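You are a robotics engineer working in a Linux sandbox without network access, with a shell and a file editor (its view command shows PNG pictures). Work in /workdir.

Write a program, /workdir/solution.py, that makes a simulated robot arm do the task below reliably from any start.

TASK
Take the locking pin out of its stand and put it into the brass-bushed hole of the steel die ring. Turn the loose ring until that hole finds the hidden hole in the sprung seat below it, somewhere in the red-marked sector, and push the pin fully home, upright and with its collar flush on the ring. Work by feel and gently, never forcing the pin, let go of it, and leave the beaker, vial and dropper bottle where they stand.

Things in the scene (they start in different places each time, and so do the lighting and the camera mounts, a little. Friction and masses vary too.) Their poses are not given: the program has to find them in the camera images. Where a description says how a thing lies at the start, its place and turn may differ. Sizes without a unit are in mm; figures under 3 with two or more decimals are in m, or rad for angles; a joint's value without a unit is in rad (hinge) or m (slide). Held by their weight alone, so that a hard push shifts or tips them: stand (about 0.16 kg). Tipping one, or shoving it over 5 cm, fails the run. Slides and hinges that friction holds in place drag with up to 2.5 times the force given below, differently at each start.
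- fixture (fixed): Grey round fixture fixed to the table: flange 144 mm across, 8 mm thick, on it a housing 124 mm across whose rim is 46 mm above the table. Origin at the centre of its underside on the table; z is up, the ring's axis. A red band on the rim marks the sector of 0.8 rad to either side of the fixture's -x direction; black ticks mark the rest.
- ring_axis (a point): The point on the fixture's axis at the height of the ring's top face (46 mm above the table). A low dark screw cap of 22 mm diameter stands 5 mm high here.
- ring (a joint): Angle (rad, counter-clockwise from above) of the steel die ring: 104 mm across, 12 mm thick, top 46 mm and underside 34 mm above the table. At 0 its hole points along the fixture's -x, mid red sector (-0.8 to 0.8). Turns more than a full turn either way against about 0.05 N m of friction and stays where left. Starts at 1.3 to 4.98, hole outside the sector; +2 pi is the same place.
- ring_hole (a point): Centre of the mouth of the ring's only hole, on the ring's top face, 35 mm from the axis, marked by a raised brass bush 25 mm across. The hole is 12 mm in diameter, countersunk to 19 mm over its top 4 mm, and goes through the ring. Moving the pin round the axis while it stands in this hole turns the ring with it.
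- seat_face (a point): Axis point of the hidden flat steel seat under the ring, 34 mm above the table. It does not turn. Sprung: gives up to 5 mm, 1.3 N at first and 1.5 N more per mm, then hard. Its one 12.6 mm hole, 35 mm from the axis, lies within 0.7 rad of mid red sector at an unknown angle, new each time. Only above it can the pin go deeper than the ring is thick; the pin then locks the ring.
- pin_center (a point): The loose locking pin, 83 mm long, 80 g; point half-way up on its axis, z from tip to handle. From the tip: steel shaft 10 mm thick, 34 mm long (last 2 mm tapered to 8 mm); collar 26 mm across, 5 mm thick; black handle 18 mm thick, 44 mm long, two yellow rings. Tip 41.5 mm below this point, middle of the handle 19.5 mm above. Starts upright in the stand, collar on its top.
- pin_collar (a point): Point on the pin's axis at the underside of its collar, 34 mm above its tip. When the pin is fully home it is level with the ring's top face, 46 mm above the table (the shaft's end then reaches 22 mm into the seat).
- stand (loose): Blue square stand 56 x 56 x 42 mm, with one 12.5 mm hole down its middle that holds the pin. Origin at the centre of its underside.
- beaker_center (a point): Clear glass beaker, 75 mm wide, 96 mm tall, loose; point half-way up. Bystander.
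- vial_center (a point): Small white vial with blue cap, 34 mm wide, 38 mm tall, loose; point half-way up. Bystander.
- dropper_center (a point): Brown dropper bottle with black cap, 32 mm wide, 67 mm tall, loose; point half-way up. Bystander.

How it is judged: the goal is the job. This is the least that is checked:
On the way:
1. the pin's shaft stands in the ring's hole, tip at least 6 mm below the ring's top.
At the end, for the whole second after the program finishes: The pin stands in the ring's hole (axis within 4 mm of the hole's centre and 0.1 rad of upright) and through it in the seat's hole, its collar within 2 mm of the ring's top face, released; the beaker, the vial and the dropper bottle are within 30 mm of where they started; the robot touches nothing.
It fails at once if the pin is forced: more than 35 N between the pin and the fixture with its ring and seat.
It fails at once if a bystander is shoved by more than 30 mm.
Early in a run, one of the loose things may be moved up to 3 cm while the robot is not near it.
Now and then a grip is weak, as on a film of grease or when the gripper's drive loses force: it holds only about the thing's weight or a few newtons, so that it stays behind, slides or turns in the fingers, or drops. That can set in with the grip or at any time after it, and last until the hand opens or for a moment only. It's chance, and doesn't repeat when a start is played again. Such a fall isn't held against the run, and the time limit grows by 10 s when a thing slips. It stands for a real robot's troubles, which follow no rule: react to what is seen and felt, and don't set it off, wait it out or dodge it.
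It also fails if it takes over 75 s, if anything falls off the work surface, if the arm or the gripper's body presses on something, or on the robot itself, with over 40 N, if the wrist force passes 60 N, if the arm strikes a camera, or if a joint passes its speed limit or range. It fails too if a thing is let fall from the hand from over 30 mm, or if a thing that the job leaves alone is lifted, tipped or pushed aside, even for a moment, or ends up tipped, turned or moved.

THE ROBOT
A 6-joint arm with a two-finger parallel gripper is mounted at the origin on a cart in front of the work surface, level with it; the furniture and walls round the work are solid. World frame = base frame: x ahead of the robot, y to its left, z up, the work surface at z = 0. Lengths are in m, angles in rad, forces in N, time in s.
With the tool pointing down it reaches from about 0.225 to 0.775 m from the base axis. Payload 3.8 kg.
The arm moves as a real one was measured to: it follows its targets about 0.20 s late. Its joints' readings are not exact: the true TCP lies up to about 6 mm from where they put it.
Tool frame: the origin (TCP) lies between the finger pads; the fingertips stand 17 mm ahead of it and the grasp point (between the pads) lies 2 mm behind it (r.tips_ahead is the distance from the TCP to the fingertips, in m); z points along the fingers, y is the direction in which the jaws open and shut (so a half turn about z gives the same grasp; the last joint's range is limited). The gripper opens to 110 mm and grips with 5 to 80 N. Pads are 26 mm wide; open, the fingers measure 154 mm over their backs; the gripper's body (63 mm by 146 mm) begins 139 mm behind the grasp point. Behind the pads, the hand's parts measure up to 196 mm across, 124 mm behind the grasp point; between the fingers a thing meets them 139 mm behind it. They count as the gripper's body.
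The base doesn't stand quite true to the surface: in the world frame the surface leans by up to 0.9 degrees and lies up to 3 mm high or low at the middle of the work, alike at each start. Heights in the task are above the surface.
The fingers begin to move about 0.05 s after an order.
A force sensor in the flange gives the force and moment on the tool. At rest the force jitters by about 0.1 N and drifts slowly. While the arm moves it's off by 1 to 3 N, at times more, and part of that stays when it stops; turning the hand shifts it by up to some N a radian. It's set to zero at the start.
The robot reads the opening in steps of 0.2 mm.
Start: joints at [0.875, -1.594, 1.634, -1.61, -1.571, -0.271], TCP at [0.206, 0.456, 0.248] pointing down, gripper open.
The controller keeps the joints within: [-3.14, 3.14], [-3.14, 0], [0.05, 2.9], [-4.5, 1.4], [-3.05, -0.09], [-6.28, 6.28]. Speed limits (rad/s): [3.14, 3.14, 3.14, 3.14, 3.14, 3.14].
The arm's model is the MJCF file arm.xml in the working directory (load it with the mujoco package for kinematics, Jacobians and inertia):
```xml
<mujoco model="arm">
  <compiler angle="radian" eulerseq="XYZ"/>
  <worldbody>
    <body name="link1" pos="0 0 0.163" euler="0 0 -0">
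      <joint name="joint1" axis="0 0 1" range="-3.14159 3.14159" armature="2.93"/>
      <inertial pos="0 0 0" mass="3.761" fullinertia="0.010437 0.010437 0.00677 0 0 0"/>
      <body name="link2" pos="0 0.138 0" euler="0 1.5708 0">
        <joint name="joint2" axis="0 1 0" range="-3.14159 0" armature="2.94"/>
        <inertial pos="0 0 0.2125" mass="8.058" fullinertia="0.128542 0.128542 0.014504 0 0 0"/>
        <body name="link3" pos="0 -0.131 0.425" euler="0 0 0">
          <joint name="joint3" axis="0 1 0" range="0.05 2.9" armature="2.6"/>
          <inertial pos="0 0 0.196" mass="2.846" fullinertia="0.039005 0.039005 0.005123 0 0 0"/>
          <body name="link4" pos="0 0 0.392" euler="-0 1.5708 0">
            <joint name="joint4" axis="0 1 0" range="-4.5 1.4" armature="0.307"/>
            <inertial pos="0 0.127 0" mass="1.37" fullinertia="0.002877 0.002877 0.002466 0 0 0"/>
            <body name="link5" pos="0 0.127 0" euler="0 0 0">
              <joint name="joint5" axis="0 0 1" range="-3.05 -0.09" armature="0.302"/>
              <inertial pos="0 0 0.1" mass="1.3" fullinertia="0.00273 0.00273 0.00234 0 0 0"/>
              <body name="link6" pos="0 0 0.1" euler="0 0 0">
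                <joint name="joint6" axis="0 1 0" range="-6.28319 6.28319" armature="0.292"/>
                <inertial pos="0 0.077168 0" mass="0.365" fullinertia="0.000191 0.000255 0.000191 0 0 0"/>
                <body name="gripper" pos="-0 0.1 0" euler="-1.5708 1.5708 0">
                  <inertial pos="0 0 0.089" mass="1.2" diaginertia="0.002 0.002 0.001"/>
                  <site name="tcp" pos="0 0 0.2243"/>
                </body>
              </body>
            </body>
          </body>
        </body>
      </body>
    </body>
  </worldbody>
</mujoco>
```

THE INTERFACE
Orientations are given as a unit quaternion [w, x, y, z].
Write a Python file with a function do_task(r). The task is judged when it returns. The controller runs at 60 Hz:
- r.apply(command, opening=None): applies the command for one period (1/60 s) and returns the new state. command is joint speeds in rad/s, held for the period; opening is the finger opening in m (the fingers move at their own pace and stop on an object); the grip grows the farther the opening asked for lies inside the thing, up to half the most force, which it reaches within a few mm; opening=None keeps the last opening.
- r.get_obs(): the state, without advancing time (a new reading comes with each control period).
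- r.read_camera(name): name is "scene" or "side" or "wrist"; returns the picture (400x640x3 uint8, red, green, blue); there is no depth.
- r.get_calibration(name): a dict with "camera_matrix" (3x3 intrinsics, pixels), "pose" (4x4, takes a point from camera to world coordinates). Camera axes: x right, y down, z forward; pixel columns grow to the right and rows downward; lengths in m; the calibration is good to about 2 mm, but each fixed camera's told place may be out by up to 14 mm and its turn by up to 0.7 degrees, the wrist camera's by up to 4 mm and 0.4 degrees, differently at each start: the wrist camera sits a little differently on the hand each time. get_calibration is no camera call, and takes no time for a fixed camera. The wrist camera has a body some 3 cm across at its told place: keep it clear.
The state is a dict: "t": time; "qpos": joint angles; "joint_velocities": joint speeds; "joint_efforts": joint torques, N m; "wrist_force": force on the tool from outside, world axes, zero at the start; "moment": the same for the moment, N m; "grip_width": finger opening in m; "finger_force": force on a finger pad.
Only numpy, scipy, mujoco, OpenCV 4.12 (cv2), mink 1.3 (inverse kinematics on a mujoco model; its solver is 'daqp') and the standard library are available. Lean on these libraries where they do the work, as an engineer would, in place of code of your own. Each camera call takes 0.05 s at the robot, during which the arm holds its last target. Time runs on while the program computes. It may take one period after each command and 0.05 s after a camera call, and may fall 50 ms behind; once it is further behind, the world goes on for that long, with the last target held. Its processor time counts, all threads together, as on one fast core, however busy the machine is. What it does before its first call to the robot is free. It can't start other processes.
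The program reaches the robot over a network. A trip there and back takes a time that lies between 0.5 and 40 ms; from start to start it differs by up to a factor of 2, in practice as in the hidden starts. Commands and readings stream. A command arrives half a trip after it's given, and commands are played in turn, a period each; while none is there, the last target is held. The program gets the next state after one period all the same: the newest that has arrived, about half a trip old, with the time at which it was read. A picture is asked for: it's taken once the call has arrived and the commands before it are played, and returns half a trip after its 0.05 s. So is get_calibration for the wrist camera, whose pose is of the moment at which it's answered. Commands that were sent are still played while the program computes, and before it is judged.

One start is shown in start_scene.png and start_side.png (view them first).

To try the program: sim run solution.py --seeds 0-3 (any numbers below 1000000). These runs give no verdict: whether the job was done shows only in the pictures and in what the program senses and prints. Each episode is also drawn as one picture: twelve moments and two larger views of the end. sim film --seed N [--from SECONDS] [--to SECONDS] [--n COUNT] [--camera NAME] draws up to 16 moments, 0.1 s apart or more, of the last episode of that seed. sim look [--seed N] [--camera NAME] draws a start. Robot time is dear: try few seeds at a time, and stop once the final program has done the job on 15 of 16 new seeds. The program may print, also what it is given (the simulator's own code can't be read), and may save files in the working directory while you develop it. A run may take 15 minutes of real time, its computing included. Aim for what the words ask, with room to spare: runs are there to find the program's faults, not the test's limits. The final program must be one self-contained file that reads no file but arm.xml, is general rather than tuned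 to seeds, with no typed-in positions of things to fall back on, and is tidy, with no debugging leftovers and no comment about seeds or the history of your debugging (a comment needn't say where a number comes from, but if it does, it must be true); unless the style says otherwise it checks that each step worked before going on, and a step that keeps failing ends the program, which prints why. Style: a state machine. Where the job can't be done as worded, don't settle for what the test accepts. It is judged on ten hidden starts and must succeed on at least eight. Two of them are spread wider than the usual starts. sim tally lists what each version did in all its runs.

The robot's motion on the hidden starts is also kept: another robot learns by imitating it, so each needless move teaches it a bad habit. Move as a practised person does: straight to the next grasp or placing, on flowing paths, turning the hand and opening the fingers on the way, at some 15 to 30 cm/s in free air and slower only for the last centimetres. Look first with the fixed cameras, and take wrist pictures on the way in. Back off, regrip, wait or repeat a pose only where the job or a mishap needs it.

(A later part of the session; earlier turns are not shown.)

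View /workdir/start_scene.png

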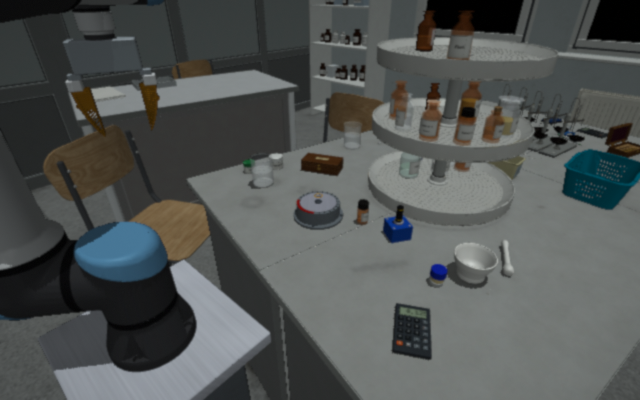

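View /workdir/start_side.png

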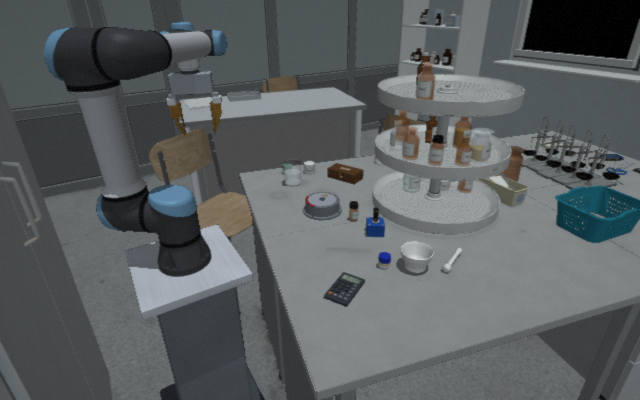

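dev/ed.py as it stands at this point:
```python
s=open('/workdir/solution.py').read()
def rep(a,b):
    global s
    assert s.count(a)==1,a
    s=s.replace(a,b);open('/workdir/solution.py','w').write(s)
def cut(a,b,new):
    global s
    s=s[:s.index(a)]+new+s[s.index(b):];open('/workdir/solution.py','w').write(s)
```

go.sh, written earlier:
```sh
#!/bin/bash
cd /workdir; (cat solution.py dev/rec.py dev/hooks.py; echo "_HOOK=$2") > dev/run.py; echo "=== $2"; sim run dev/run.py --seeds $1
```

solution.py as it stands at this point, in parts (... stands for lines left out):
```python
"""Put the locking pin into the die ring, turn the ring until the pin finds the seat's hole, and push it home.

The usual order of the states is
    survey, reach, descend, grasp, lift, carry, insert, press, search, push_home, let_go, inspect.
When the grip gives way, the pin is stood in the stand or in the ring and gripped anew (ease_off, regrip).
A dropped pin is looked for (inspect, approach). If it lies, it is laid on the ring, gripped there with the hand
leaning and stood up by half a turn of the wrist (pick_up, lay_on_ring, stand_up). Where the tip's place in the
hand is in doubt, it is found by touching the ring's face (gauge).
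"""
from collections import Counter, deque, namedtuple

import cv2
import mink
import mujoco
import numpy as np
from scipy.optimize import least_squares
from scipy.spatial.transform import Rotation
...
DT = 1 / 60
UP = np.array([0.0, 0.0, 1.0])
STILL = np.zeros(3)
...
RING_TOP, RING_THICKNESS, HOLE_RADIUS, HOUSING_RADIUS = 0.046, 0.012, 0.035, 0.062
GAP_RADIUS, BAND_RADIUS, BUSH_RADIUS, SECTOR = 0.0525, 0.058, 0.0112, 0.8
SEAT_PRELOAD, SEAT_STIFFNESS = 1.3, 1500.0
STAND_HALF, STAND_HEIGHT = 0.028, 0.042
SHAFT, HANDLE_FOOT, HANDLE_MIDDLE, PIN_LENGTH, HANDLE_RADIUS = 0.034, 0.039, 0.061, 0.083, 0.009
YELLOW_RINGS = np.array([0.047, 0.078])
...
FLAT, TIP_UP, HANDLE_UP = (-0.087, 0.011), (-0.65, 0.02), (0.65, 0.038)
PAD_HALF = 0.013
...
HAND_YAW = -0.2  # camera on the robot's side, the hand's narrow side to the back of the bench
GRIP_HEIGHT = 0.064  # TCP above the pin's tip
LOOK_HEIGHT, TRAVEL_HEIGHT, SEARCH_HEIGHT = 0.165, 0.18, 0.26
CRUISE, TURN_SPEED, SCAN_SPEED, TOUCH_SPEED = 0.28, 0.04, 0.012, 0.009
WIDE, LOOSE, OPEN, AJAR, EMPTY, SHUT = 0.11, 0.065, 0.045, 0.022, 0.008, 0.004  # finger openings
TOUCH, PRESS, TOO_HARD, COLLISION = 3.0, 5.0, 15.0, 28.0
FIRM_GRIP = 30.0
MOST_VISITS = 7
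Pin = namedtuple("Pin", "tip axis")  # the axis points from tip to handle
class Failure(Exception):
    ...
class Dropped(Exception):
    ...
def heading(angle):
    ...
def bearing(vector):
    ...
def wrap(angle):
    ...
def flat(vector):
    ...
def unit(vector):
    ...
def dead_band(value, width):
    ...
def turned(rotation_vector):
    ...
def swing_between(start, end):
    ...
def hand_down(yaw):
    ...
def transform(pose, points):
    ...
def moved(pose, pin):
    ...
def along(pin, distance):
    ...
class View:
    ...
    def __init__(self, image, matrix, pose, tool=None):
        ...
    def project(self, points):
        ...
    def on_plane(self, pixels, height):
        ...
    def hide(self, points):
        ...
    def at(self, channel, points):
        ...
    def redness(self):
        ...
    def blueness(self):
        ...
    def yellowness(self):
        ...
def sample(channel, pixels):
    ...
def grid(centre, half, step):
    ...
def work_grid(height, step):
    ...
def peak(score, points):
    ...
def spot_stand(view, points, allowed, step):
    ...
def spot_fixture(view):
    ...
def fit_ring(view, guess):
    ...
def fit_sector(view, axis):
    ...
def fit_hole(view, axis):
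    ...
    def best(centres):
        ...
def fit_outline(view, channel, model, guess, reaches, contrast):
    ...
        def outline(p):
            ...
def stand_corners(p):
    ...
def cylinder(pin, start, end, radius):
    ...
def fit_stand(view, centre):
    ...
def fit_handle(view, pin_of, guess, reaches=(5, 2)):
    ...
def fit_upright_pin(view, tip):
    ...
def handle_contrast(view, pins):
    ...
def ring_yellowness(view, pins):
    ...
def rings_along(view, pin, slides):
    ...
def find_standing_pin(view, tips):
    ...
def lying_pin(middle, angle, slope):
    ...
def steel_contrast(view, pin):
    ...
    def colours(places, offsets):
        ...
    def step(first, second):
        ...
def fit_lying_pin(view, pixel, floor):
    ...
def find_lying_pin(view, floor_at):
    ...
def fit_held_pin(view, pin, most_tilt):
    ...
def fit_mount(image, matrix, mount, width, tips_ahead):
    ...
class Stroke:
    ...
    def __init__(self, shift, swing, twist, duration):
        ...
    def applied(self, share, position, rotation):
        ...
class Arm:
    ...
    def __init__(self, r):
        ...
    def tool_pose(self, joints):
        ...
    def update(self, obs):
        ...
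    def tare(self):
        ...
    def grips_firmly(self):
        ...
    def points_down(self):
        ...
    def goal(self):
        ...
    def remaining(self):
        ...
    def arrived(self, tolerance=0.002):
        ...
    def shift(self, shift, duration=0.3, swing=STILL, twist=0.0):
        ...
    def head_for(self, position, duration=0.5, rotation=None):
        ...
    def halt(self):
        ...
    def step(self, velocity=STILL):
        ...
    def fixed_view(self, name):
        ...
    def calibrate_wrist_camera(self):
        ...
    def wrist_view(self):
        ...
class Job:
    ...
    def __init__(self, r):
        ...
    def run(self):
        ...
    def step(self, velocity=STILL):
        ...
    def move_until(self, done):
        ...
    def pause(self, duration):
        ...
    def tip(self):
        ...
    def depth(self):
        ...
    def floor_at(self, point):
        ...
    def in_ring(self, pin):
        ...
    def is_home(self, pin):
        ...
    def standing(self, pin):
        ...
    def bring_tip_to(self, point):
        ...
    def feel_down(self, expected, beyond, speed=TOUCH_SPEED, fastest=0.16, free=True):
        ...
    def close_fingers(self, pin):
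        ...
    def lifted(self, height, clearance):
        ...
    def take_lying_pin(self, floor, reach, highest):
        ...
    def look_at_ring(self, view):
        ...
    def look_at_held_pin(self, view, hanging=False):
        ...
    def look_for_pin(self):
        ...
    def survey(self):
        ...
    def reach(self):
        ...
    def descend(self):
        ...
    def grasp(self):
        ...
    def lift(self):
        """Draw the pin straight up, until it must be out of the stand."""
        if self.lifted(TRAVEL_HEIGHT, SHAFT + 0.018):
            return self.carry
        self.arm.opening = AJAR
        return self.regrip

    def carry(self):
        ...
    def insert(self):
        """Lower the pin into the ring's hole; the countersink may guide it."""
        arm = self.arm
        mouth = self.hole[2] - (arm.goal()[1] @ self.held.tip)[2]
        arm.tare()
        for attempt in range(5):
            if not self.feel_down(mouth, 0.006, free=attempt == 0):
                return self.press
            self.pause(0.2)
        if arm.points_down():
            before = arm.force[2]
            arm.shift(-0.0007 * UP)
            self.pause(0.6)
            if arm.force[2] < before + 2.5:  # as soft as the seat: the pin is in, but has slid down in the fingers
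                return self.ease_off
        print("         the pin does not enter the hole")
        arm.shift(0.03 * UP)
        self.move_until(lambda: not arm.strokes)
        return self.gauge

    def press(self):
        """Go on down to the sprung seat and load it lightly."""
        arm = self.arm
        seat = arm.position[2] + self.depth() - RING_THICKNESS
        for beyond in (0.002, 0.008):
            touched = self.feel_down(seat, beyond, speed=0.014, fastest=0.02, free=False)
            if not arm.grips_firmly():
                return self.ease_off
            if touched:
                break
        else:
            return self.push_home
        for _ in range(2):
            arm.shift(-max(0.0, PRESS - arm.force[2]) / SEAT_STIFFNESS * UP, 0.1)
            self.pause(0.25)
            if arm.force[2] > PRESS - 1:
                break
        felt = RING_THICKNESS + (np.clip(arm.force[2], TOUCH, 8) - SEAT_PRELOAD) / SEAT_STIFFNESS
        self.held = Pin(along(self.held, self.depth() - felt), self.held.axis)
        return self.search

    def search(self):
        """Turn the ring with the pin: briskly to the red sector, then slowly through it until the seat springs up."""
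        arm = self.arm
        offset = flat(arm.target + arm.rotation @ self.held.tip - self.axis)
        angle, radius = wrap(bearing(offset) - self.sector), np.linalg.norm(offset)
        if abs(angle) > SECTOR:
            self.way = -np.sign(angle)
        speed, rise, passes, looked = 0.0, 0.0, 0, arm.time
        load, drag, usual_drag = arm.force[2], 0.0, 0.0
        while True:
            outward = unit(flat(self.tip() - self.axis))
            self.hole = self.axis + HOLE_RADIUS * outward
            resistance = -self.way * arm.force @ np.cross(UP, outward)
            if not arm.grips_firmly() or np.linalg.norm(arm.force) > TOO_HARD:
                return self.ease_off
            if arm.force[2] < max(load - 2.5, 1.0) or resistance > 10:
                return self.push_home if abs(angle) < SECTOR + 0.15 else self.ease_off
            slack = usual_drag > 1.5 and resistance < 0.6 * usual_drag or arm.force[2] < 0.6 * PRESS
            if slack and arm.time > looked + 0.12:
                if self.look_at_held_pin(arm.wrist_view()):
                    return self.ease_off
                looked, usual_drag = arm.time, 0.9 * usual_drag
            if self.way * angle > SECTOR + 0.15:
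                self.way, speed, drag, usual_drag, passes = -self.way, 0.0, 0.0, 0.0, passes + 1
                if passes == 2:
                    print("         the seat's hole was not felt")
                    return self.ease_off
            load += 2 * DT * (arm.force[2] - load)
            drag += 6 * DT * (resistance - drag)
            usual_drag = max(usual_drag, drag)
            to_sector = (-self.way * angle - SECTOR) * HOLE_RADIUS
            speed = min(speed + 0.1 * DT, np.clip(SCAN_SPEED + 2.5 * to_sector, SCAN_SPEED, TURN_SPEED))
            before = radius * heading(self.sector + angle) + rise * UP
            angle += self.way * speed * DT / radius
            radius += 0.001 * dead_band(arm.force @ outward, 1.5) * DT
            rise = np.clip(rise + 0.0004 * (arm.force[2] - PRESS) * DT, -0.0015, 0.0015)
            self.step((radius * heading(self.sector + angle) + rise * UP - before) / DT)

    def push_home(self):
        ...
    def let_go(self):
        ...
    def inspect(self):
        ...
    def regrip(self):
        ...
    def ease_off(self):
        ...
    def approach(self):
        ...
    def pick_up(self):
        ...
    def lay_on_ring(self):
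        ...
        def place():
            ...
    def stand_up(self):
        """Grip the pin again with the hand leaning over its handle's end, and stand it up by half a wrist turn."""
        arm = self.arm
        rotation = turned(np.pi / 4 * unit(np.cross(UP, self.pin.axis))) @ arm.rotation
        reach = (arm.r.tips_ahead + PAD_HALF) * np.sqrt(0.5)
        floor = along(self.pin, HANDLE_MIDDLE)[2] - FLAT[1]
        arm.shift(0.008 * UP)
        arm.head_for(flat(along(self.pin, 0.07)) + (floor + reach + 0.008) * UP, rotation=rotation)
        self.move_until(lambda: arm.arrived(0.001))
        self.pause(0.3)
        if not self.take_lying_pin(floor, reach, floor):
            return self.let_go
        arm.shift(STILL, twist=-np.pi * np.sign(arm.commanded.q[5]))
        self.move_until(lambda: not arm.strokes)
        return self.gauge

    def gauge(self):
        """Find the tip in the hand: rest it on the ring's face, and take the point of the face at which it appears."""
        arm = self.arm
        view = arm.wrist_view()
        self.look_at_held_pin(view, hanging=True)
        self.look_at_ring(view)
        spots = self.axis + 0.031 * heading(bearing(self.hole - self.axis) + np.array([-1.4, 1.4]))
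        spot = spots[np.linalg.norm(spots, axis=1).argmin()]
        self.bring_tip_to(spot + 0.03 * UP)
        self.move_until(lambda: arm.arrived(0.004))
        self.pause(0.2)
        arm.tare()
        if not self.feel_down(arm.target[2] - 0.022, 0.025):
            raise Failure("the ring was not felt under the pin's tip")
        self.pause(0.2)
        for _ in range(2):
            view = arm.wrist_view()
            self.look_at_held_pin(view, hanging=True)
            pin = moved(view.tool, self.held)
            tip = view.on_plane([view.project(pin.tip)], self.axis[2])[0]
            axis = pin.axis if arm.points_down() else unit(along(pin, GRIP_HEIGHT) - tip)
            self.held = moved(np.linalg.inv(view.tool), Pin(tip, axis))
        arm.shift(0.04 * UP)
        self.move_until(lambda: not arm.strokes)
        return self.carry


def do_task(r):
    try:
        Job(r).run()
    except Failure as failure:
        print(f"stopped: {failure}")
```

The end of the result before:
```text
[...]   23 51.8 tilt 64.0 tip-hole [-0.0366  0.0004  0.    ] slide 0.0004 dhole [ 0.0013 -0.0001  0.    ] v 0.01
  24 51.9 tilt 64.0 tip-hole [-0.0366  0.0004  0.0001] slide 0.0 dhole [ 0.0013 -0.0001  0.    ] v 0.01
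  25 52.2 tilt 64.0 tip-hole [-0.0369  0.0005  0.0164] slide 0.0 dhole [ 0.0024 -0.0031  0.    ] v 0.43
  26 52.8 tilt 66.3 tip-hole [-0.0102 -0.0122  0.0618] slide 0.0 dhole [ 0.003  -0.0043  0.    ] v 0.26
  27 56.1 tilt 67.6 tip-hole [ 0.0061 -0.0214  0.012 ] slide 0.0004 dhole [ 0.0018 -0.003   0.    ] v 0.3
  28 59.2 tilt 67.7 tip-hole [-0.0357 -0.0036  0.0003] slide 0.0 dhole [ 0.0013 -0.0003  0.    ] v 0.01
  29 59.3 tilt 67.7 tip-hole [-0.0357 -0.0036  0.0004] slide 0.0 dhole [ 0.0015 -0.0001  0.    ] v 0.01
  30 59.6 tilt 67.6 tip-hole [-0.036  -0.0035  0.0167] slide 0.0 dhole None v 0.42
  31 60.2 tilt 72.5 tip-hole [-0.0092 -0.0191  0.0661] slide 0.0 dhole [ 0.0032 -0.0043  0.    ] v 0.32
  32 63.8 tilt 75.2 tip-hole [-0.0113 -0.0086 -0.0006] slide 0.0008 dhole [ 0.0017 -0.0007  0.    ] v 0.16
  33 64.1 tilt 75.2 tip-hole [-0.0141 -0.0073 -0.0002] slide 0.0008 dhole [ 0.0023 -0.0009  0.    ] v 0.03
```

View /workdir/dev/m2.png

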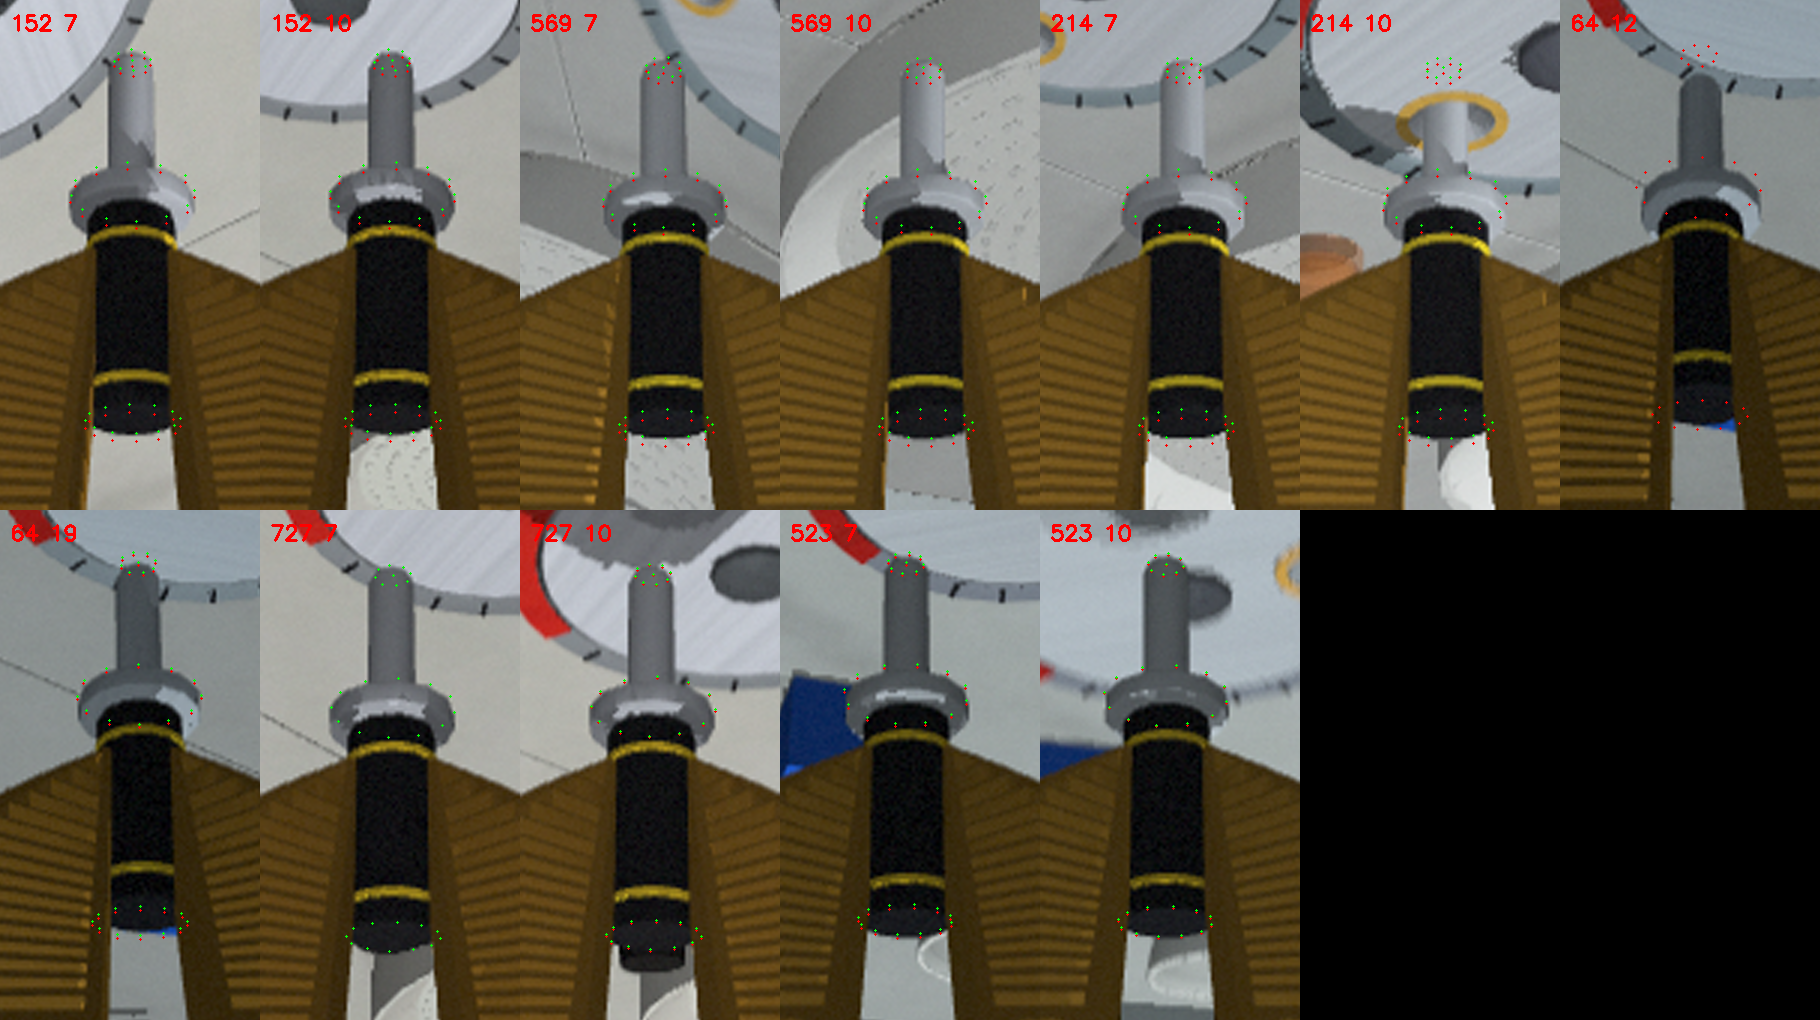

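```bash
cd /workdir/dev && cp ../solution.py sol_gauge.py && cat > e.py <<'EOF'
from ed import *
cut('''    def gauge(self):''','''
def do_task''','')
rep('''        self.move_until(lambda: not arm.strokes)
        return self.gauge

    def press''','''        self.move_until(lambda: not arm.strokes)
        return self.carry

    def press''')
rep("return self.gauge","return self.carry")
rep('''stand_up). Where the tip's place in the
hand is in doubt, it is found by touching the ring's face (gauge).
''','''stand_up).
''')
EOF
python e.py; tail -22 ../solution.py; ./go.sh 120 "drop('carry',.45,.25)"
```

```text
    def stand_up(self):
        """Grip the pin again with the hand leaning over its handle's end, and stand it up by half a wrist turn."""
        arm = self.arm
        rotation = turned(np.pi / 4 * unit(np.cross(UP, self.pin.axis))) @ arm.rotation
        reach = (arm.r.tips_ahead + PAD_HALF) * np.sqrt(0.5)
        floor = along(self.pin, HANDLE_MIDDLE)[2] - FLAT[1]
        arm.shift(0.008 * UP)
        arm.head_for(flat(along(self.pin, 0.07)) + (floor + reach + 0.008) * UP, rotation=rotation)
        self.move_until(lambda: arm.arrived(0.001))
        self.pause(0.3)
        if not self.take_lying_pin(floor, reach, floor):
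            return self.let_go
        arm.shift(STILL, twist=-np.pi * np.sign(arm.commanded.q[5]))
        self.move_until(lambda: not arm.strokes)
        return self.carry


def do_task(r):
    try:
        Job(r).run()
    except Failure as failure:
        print(f"stopped: {failure}")
=== drop('carry',.45,.25)
seed 120: ran (39.78 s, 0.72 s of it while the program computed)
  peaks (forces smoothed over 0.04 s; joint_speed as a share of its limit): {'wrist_N': 14.23, 'joint_speed': 0.59}
  printed:
      0.0 s  survey
      0.0 s  reach
      3.4 s  descend
      4.7 s  grasp
      5.0 s  lift
      5.4 s  carry
             the pin slipped out of the fingers
      6.3 s  let_go
      7.2 s  inspect
      7.2 s  approach
      9.3 s  pick_up
     16.5 s  lay_on_ring
     20.2 s  stand_up
     26.5 s  carry
             the pin's tip has shifted by 2 mm
     27.1 s  insert
     29.2 s  press
     30.3 s  search
     35.7 s  push_home
     37.3 s  let_go
     38.3 s  inspect
     38.4 s  done: the pin is home
    dev/logs/27159405.pkl
seed 120 drawn, picture: /workdir/pics/film_39_120.png
1 run
```

```bash
cd /workdir && python - <<'EOF'
import re,ast
s=open('solution.py').read()
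t=ast.parse(s)
names=set()
for n in ast.walk(t):
    if isinstance(n,(ast.FunctionDef,ast.ClassDef)):names.add(n.name)
    if isinstance(n,ast.Name) and n.id.isupper():names.add(n.id)
print([n for n in names if len(re.findall(r'\b'+n+r'\b',s))<2])
EOF
sim run solution.py --seeds 200-203
```

```text
['do_task']
seed 200: ran (21.41 s, 0.06 s of it while the program computed)
  peaks (forces smoothed over 0.04 s; joint_speed as a share of its limit): {'wrist_N': 6.87, 'joint_speed': 0.44}
  printed:
      0.0 s  survey
      0.0 s  reach
      3.1 s  descend
      4.5 s  grasp
      4.8 s  lift
      5.2 s  carry
      6.7 s  insert
      8.8 s  press
      9.9 s  push_home
     10.5 s  ease_off
     11.2 s  regrip
     11.8 s  grasp
     12.0 s  press
     12.7 s  search
     17.5 s  push_home
     19.0 s  let_go
     20.0 s  inspect
     20.1 s  done: the pin is home
seed 201: ran (18.6 s, 0.07 s of it while the program computed)
  peaks (forces smoothed over 0.04 s; joint_speed as a share of its limit): {'wrist_N': 8.19, 'joint_speed': 0.48}
  printed:
      0.0 s  survey
      0.0 s  reach
      3.2 s  descend
      4.6 s  grasp
      4.8 s  lift
      5.3 s  carry
      7.2 s  insert
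      9.3 s  press
     10.1 s  search
     14.5 s  push_home
     16.2 s  let_go
     17.2 s  inspect
     17.2 s  done: the pin is home
seed 202: ran (18.9 s, 0.06 s of it while the program computed)
  peaks (forces smoothed over 0.04 s; joint_speed as a share of its limit): {'wrist_N': 6.6, 'joint_speed': 0.43}
  printed:
      0.0 s  survey
      0.0 s  reach
      3.4 s  descend
      4.8 s  grasp
      5.0 s  lift
      5.5 s  carry
      7.3 s  insert
      9.4 s  press
     10.2 s  search
     14.9 s  push_home
     16.5 s  let_go
     17.5 s  inspect
     17.5 s  done: the pin is home
seed 203: ran (16.7 s, 0.07 s of it while the program computed)
  peaks (forces smoothed over 0.04 s; joint_speed as a share of its limit): {'wrist_N': 7.26, 'joint_speed': 0.43}
  printed:
      0.0 s  survey
      0.0 s  reach
      3.4 s  descend
      4.7 s  grasp
      5.0 s  lift
      5.4 s  carry
      6.9 s  insert
      9.0 s  press
      9.9 s  search
     12.8 s  push_home
     14.3 s  let_go
     15.3 s  inspect
     15.3 s  done: the pin is home
seed 200 drawn, picture: /workdir/pics/film_43_200.png
seed 201 drawn, picture: /workdir/pics/film_43_201.png
seed 202 drawn, picture: /workdir/pics/film_43_202.png
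seed 203 drawn, picture: /workdir/pics/film_43_203.png
4 run
```

View /workdir/pics/film_43_200.png

```bash
cd /workdir && sim film --seed 200 --from 8 --to 13 --n 12 --camera wrist
```

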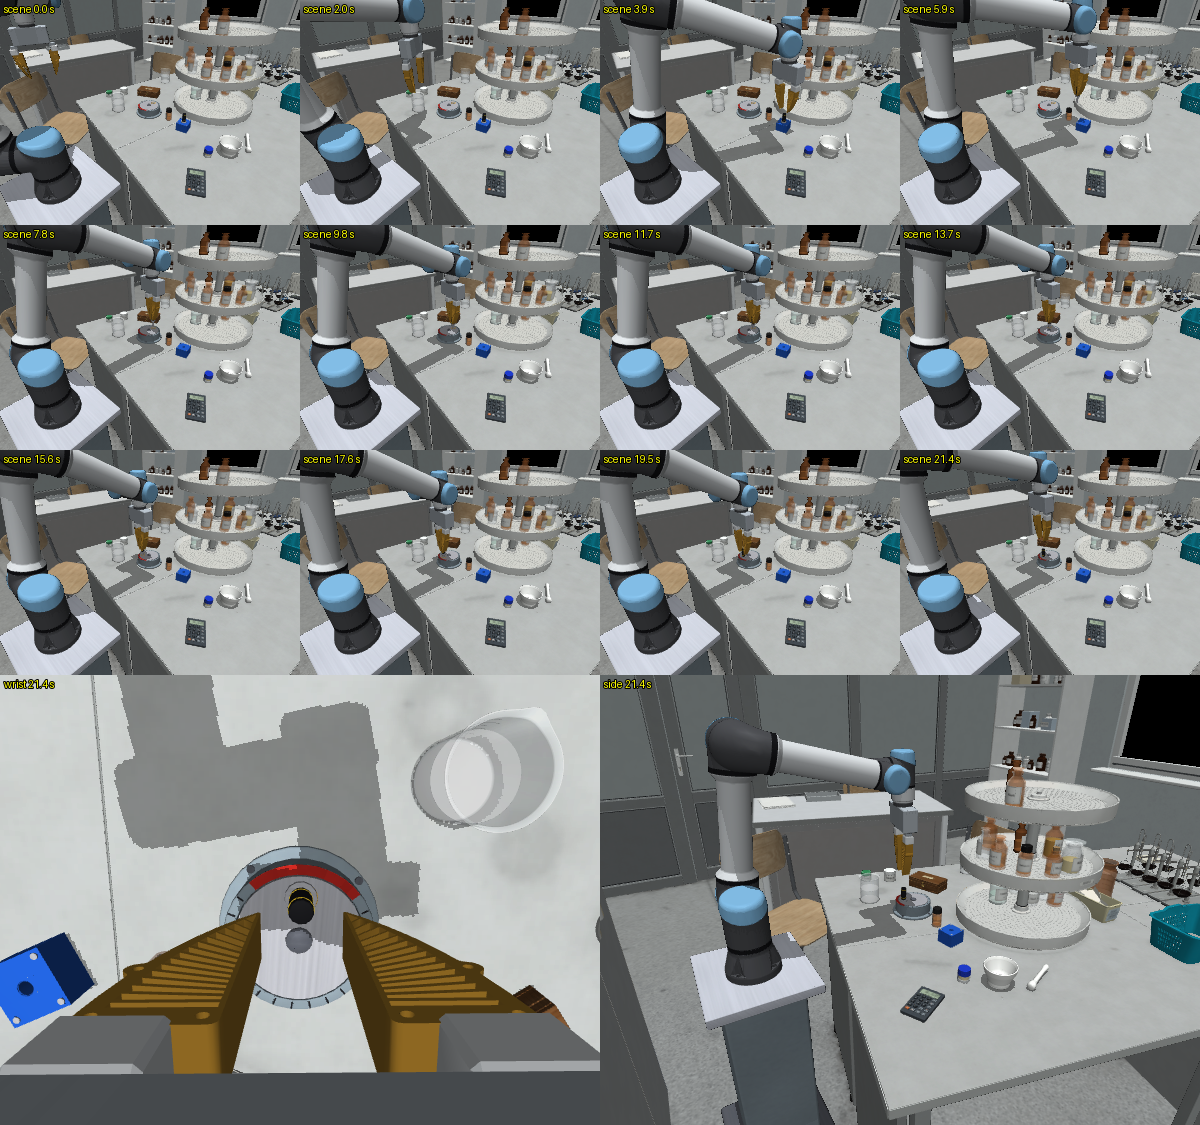

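```text
picture: /workdir/pics/part_5_200.png
```

View /workdir/pics/part_5_200.png

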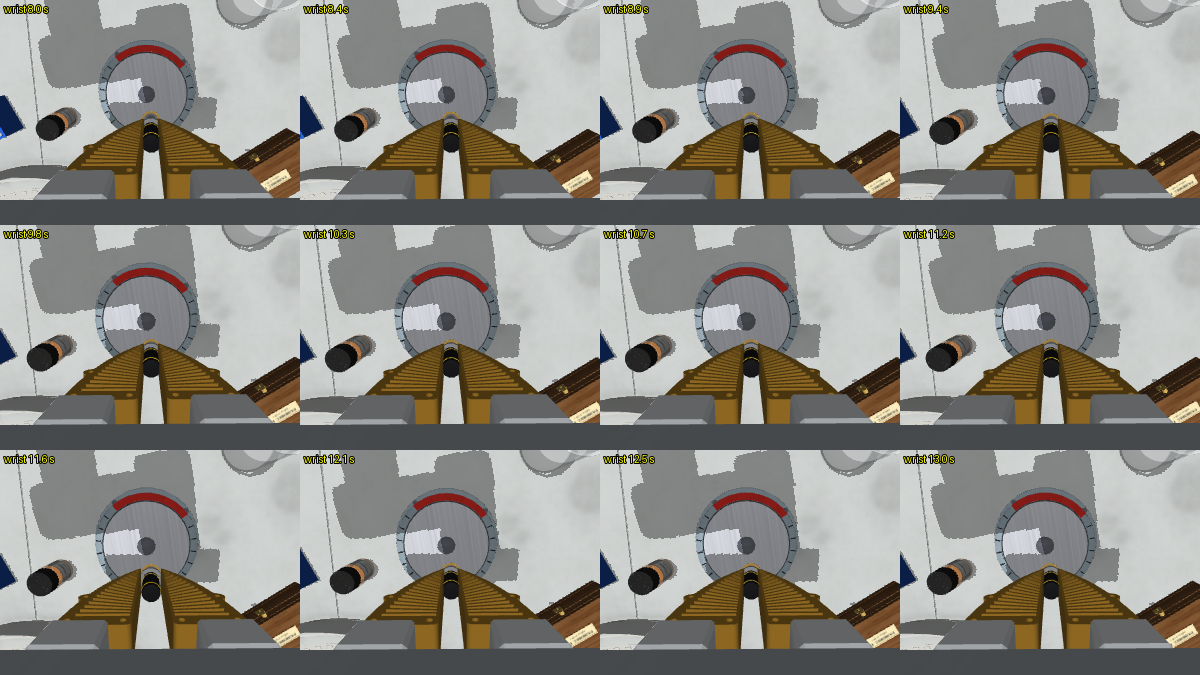

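```bash
cd /workdir/dev && cat > e.py <<'EOF'
from ed import *
rep('''        else:
            return self.push_home
        for _ in range(2):''','''        else:  # over the seat's hole already, or else the pin is sliding up in the fingers
            in_sector = abs(wrap(bearing(self.tip() - self.axis) - self.sector)) < SECTOR
            return self.push_home if in_sector else self.ease_off
        for _ in range(2):''')
EOF
python e.py; cd ..; sim run solution.py --seeds 204-209 | grep -v drawn
```

```text
seed 204: ran (17.98 s, 0.07 s of it while the program computed)
  peaks (forces smoothed over 0.04 s; joint_speed as a share of its limit): {'wrist_N': 8.17, 'joint_speed': 0.52}
  printed:
      0.0 s  survey
      0.0 s  reach
      2.8 s  descend
      4.2 s  grasp
      4.4 s  lift
      4.9 s  carry
      6.4 s  insert
      8.5 s  press
      9.3 s  search
     14.0 s  push_home
     15.6 s  let_go
     16.6 s  inspect
     16.6 s  done: the pin is home
seed 205: ran (22.02 s, 0.07 s of it while the program computed)
  peaks (forces smoothed over 0.04 s; joint_speed as a share of its limit): {'wrist_N': 5.94, 'joint_speed': 0.44}
  printed:
      0.0 s  survey
      0.0 s  reach
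      3.3 s  descend
      4.6 s  grasp
      4.9 s  lift
             the grip gave way
      5.3 s  regrip
      5.6 s  grasp
      5.8 s  lift
             the grip gave way
      6.2 s  regrip
      6.5 s  grasp
      6.7 s  lift
      7.1 s  carry
      8.7 s  insert
     10.8 s  press
     11.8 s  search
     18.1 s  push_home
     19.6 s  let_go
     20.6 s  inspect
     20.6 s  done: the pin is home
seed 206: ran (15.25 s, 0.06 s of it while the program computed)
  peaks (forces smoothed over 0.04 s; joint_speed as a share of its limit): {'wrist_N': 8.39, 'joint_speed': 0.47}
  printed:
      0.0 s  survey
      0.0 s  reach
      2.8 s  descend
      4.2 s  grasp
      4.5 s  lift
      4.9 s  carry
      6.2 s  insert
      8.3 s  press
      9.2 s  search
     11.2 s  push_home
     12.9 s  let_go
     13.8 s  inspect
     13.9 s  done: the pin is home
seed 207: ran (18.96 s, 0.07 s of it while the program computed)
  peaks (forces smoothed over 0.04 s; joint_speed as a share of its limit): {'wrist_N': 6.48, 'joint_speed': 0.51}
  printed:
      0.0 s  survey
      0.0 s  reach
      3.0 s  descend
      4.3 s  grasp
      4.6 s  lift
             the grip gave way
      5.0 s  regrip
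      5.3 s  grasp
      5.5 s  lift
      6.0 s  carry
      8.1 s  insert
     10.2 s  press
     11.0 s  search
     14.9 s  push_home
     16.6 s  let_go
     17.5 s  inspect
     17.6 s  done: the pin is home
seed 208: ran (18.14 s, 0.07 s of it while the program computed)
  peaks (forces smoothed over 0.04 s; joint_speed as a share of its limit): {'wrist_N': 6.0, 'joint_speed': 0.46}
  printed:
      0.0 s  survey
      0.0 s  reach
      2.9 s  descend
      4.2 s  grasp
      4.5 s  lift
      5.0 s  carry
      6.5 s  insert
      8.7 s  press
      9.4 s  search
     14.0 s  push_home
     15.8 s  let_go
     16.7 s  inspect
     16.8 s  done: the pin is home
seed 209: ran (16.78 s, 0.07 s of it while the program computed)
  peaks (forces smoothed over 0.04 s; joint_speed as a share of its limit): {'wrist_N': 7.54, 'joint_speed': 0.45}
  printed:
      0.0 s  survey
      0.0 s  reach
      3.2 s  descend
      4.5 s  grasp
      4.8 s  lift
      5.2 s  carry
      7.0 s  insert
      9.1 s  press
     10.0 s  search
     12.8 s  push_home
     14.4 s  let_go
     15.3 s  inspect
     15.4 s  done: the pin is home
6 run
```

```bash
cd /workdir; sim run solution.py --seeds 210-214 | grep -v drawn
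```

```text
seed 210: ran (17.06 s, 0.06 s of it while the program computed)
  peaks (forces smoothed over 0.04 s; joint_speed as a share of its limit): {'wrist_N': 8.49, 'joint_speed': 0.52}
  printed:
      0.0 s  survey
      0.0 s  reach
      3.1 s  descend
      4.5 s  grasp
      4.8 s  lift
      5.2 s  carry
      6.7 s  insert
      8.8 s  press
     10.0 s  search
     13.0 s  push_home
     14.7 s  let_go
     15.6 s  inspect
     15.7 s  done: the pin is home
seed 211: ran (16.21 s, 0.07 s of it while the program computed)
  peaks (forces smoothed over 0.04 s; joint_speed as a share of its limit): {'wrist_N': 5.92, 'joint_speed': 0.46}
  printed:
      0.0 s  survey
      0.0 s  reach
      3.0 s  descend
      4.3 s  grasp
      4.6 s  lift
      5.0 s  carry
      6.7 s  insert
      8.7 s  press
      9.7 s  search
     12.1 s  push_home
     13.8 s  let_go
     14.8 s  inspect
     14.8 s  done: the pin is home
seed 212: ran (19.55 s, 0.07 s of it while the program computed)
  peaks (forces smoothed over 0.04 s; joint_speed as a share of its limit): {'wrist_N': 9.64, 'joint_speed': 0.47}
  printed:
      0.0 s  survey
      0.0 s  reach
      3.1 s  descend
      4.5 s  grasp
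      4.8 s  lift
      5.2 s  carry
      6.9 s  insert
      9.0 s  press
     10.3 s  search
     15.5 s  push_home
     17.1 s  let_go
     18.1 s  inspect
     18.2 s  done: the pin is home
seed 213: ran (17.41 s, 0.06 s of it while the program computed)
  peaks (forces smoothed over 0.04 s; joint_speed as a share of its limit): {'wrist_N': 6.63, 'joint_speed': 0.46}
  printed:
      0.0 s  survey
      0.0 s  reach
      3.2 s  descend
      4.5 s  grasp
      4.8 s  lift
      5.2 s  carry
      7.2 s  insert
      9.3 s  press
     10.1 s  search
     13.4 s  push_home
     15.0 s  let_go
     16.0 s  inspect
     16.1 s  done: the pin is home
seed 214: ran (17.2 s, 0.08 s of it while the program computed)
  peaks (forces smoothed over 0.04 s; joint_speed as a share of its limit): {'wrist_N': 8.65, 'joint_speed': 0.51}
  printed:
      0.0 s  survey
      0.0 s  reach
      2.9 s  descend
      4.3 s  grasp
      4.6 s  lift
      5.0 s  carry
      6.5 s  insert
      8.6 s  press
      9.6 s  search
     13.1 s  push_home
     14.8 s  let_go
     15.8 s  inspect
     15.8 s  done: the pin is home
5 run
```

```bash
cd /workdir; sim run solution.py --seeds 215-219 | grep -v drawn; sim tally | tail -8; python - <<'EOF'
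import cv2,glob,numpy as np,os
ims=[]
for s in range(204,220):
    f=max(glob.glob(f'pics/film_*_{s}.png'),key=os.path.getmtime);im=cv2.imread(f)
    w=cv2.resize(im[675+120:675+400,150:450],(300,280));sd=cv2.resize(im[675+150:675+330,600+210:600+410],None,fx=1,fy=1);sd=cv2.resize(sd,(200,180),interpolation=cv2.INTER_CUBIC)
    t=np.zeros((280,500,3),np.uint8);t[:,:300]=w;t[50:230,300:]=sd;cv2.putText(t,str(s),(310,30),0,.9,(0,255,255),2);ims.append(t)
cv2.imwrite('dev/ends.png',np.vstack([np.hstack(ims[k:k+4]) for k in range(0,16,4)]))
EOF
```

View /workdir/dev/ends.png

```text
seed 215: ran (16.52 s, 0.06 s of it while the program computed)
  peaks (forces smoothed over 0.04 s; joint_speed as a share of its limit): {'wrist_N': 9.93, 'joint_speed': 0.44}
  printed:
      0.0 s  survey
      0.0 s  reach
      3.2 s  descend
      4.6 s  grasp
      4.9 s  lift
      5.3 s  carry
      6.5 s  insert
      8.6 s  press
      9.4 s  search
     12.5 s  push_home
     14.1 s  let_go
     15.1 s  inspect
     15.2 s  done: the pin is home
seed 216: ran (22.75 s, 0.07 s of it while the program computed)
  peaks (forces smoothed over 0.04 s; joint_speed as a share of its limit): {'wrist_N': 5.82, 'joint_speed': 0.49}
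  printed:
      0.0 s  survey
      0.0 s  reach
      3.2 s  descend
      4.6 s  grasp
      4.8 s  lift
      5.3 s  carry
      7.7 s  insert
      9.8 s  press
     10.5 s  ease_off
     11.2 s  regrip
     11.5 s  grasp
     11.8 s  press
     12.5 s  search
     18.7 s  push_home
     20.4 s  let_go
     21.3 s  inspect
     21.4 s  done: the pin is home
seed 217: ran (18.96 s, 0.07 s of it while the program computed)
  peaks (forces smoothed over 0.04 s; joint_speed as a share of its limit): {'wrist_N': 6.35, 'joint_speed': 0.45}
  printed:
      0.0 s  survey
      0.0 s  reach
      3.1 s  descend
      4.5 s  grasp
      4.7 s  lift
      5.2 s  carry
      6.6 s  insert
      8.6 s  press
     10.1 s  search
     10.1 s  ease_off
     10.8 s  regrip
     11.3 s  grasp
     11.6 s  press
     12.3 s  search
     15.0 s  push_home
     16.6 s  let_go
     17.5 s  inspect
     17.6 s  done: the pin is home
seed 218: ran (18.57 s, 0.06 s of it while the program computed)
  peaks (forces smoothed over 0.04 s; joint_speed as a share of its limit): {'wrist_N': 8.28, 'joint_speed': 0.46}
  printed:
      0.0 s  survey
      0.0 s  reach
      3.1 s  descend
      4.5 s  grasp
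      4.8 s  lift
      5.2 s  carry
      6.8 s  insert
      8.9 s  press
      9.8 s  search
     14.6 s  push_home
     16.2 s  let_go
     17.2 s  inspect
     17.2 s  done: the pin is home
seed 219: ran (16.21 s, 0.06 s of it while the program computed)
  peaks (forces smoothed over 0.04 s; joint_speed as a share of its limit): {'wrist_N': 7.23, 'joint_speed': 0.46}
  printed:
      0.0 s  survey
      0.0 s  reach
      3.1 s  descend
      4.5 s  grasp
      4.8 s  lift
      5.2 s  carry
      6.3 s  insert
      8.4 s  press
      9.4 s  search
     12.1 s  push_home
     13.8 s  let_go
     14.8 s  inspect
     14.8 s  done: the pin is home
5 run
version 28, dev/run.py: 1 runs, on seeds 107; peak wrist force 14 N, highest fall 96 mm, largest shift of a thing to be left alone 0 mm
version 29, dev/run.py: 1 runs, on seeds 120; peak wrist force 13 N, highest fall 122 mm, largest shift of a thing to be left alone 0 mm
version 30, dev/run.py: 1 runs, on seeds 120; peak wrist force 12 N, highest fall 90 mm, largest shift of a thing to be left alone 0 mm
version 31, dev/run.py: 1 runs, on seeds 8; peak wrist force 14 N, highest fall 76 mm, largest shift of a thing to be left alone 0 mm
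version 32, dev/run.py: 1 runs, on seeds 120; peak wrist force 14 N, highest fall 100 mm, largest shift of a thing to be left alone 0 mm
version 33, dev/run.py: 1 runs, on seeds 120; peak wrist force 14 N, highest fall 100 mm, largest shift of a thing to be left alone 0 mm
version 34, solution.py: 4 runs, on seeds 200-203; peak wrist force 8 N, highest fall 0 mm, largest shift of a thing to be left alone 0 mm
version 35, solution.py as it stands: 16 runs, on seeds 204-219; peak wrist force 10 N, highest fall 2 mm, largest shift of a thing to be left alone 0 mm
```

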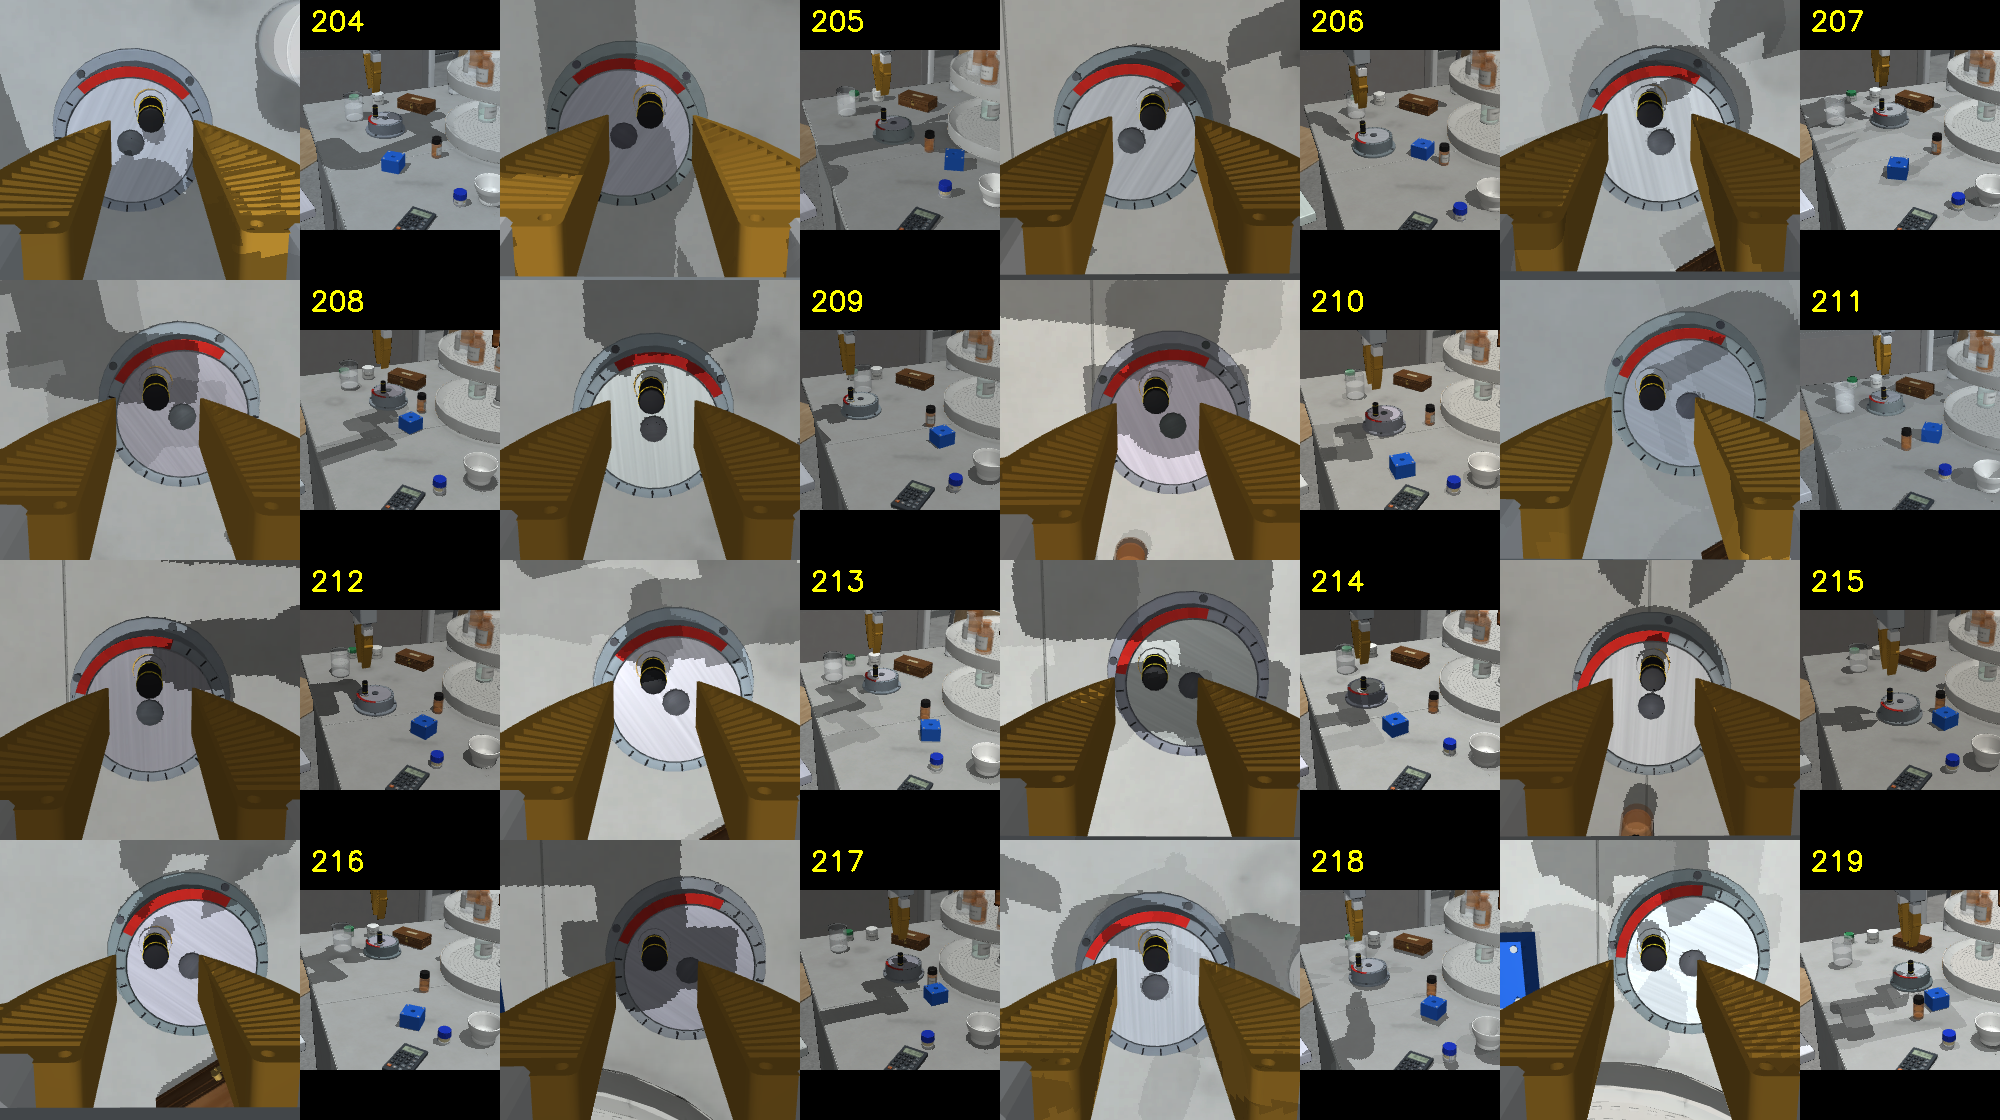

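```bash
cd /workdir; grep -niE "seed|debug|todo|gauge|pickle|open\(" solution.py; awk 'length>120' solution.py | wc -l; wc -l solution.py; head -9 solution.py
```

```text
0
1144 solution.py
"""Put the locking pin into the die ring, turn the ring until the pin finds the seat's hole, and push it home.

The usual order of the states is
    survey, reach, descend, grasp, lift, carry, insert, press, search, push_home, let_go, inspect.
When the grip gives way, the pin is stood in the stand or in the ring and gripped anew (ease_off, regrip).
A dropped pin is looked for (inspect, approach). If it lies, it is laid on the ring, gripped there with the hand
leaning and stood up by half a turn of the wrist (pick_up, lay_on_ring, stand_up).
"""
from collections import Counter, deque, namedtuple
```

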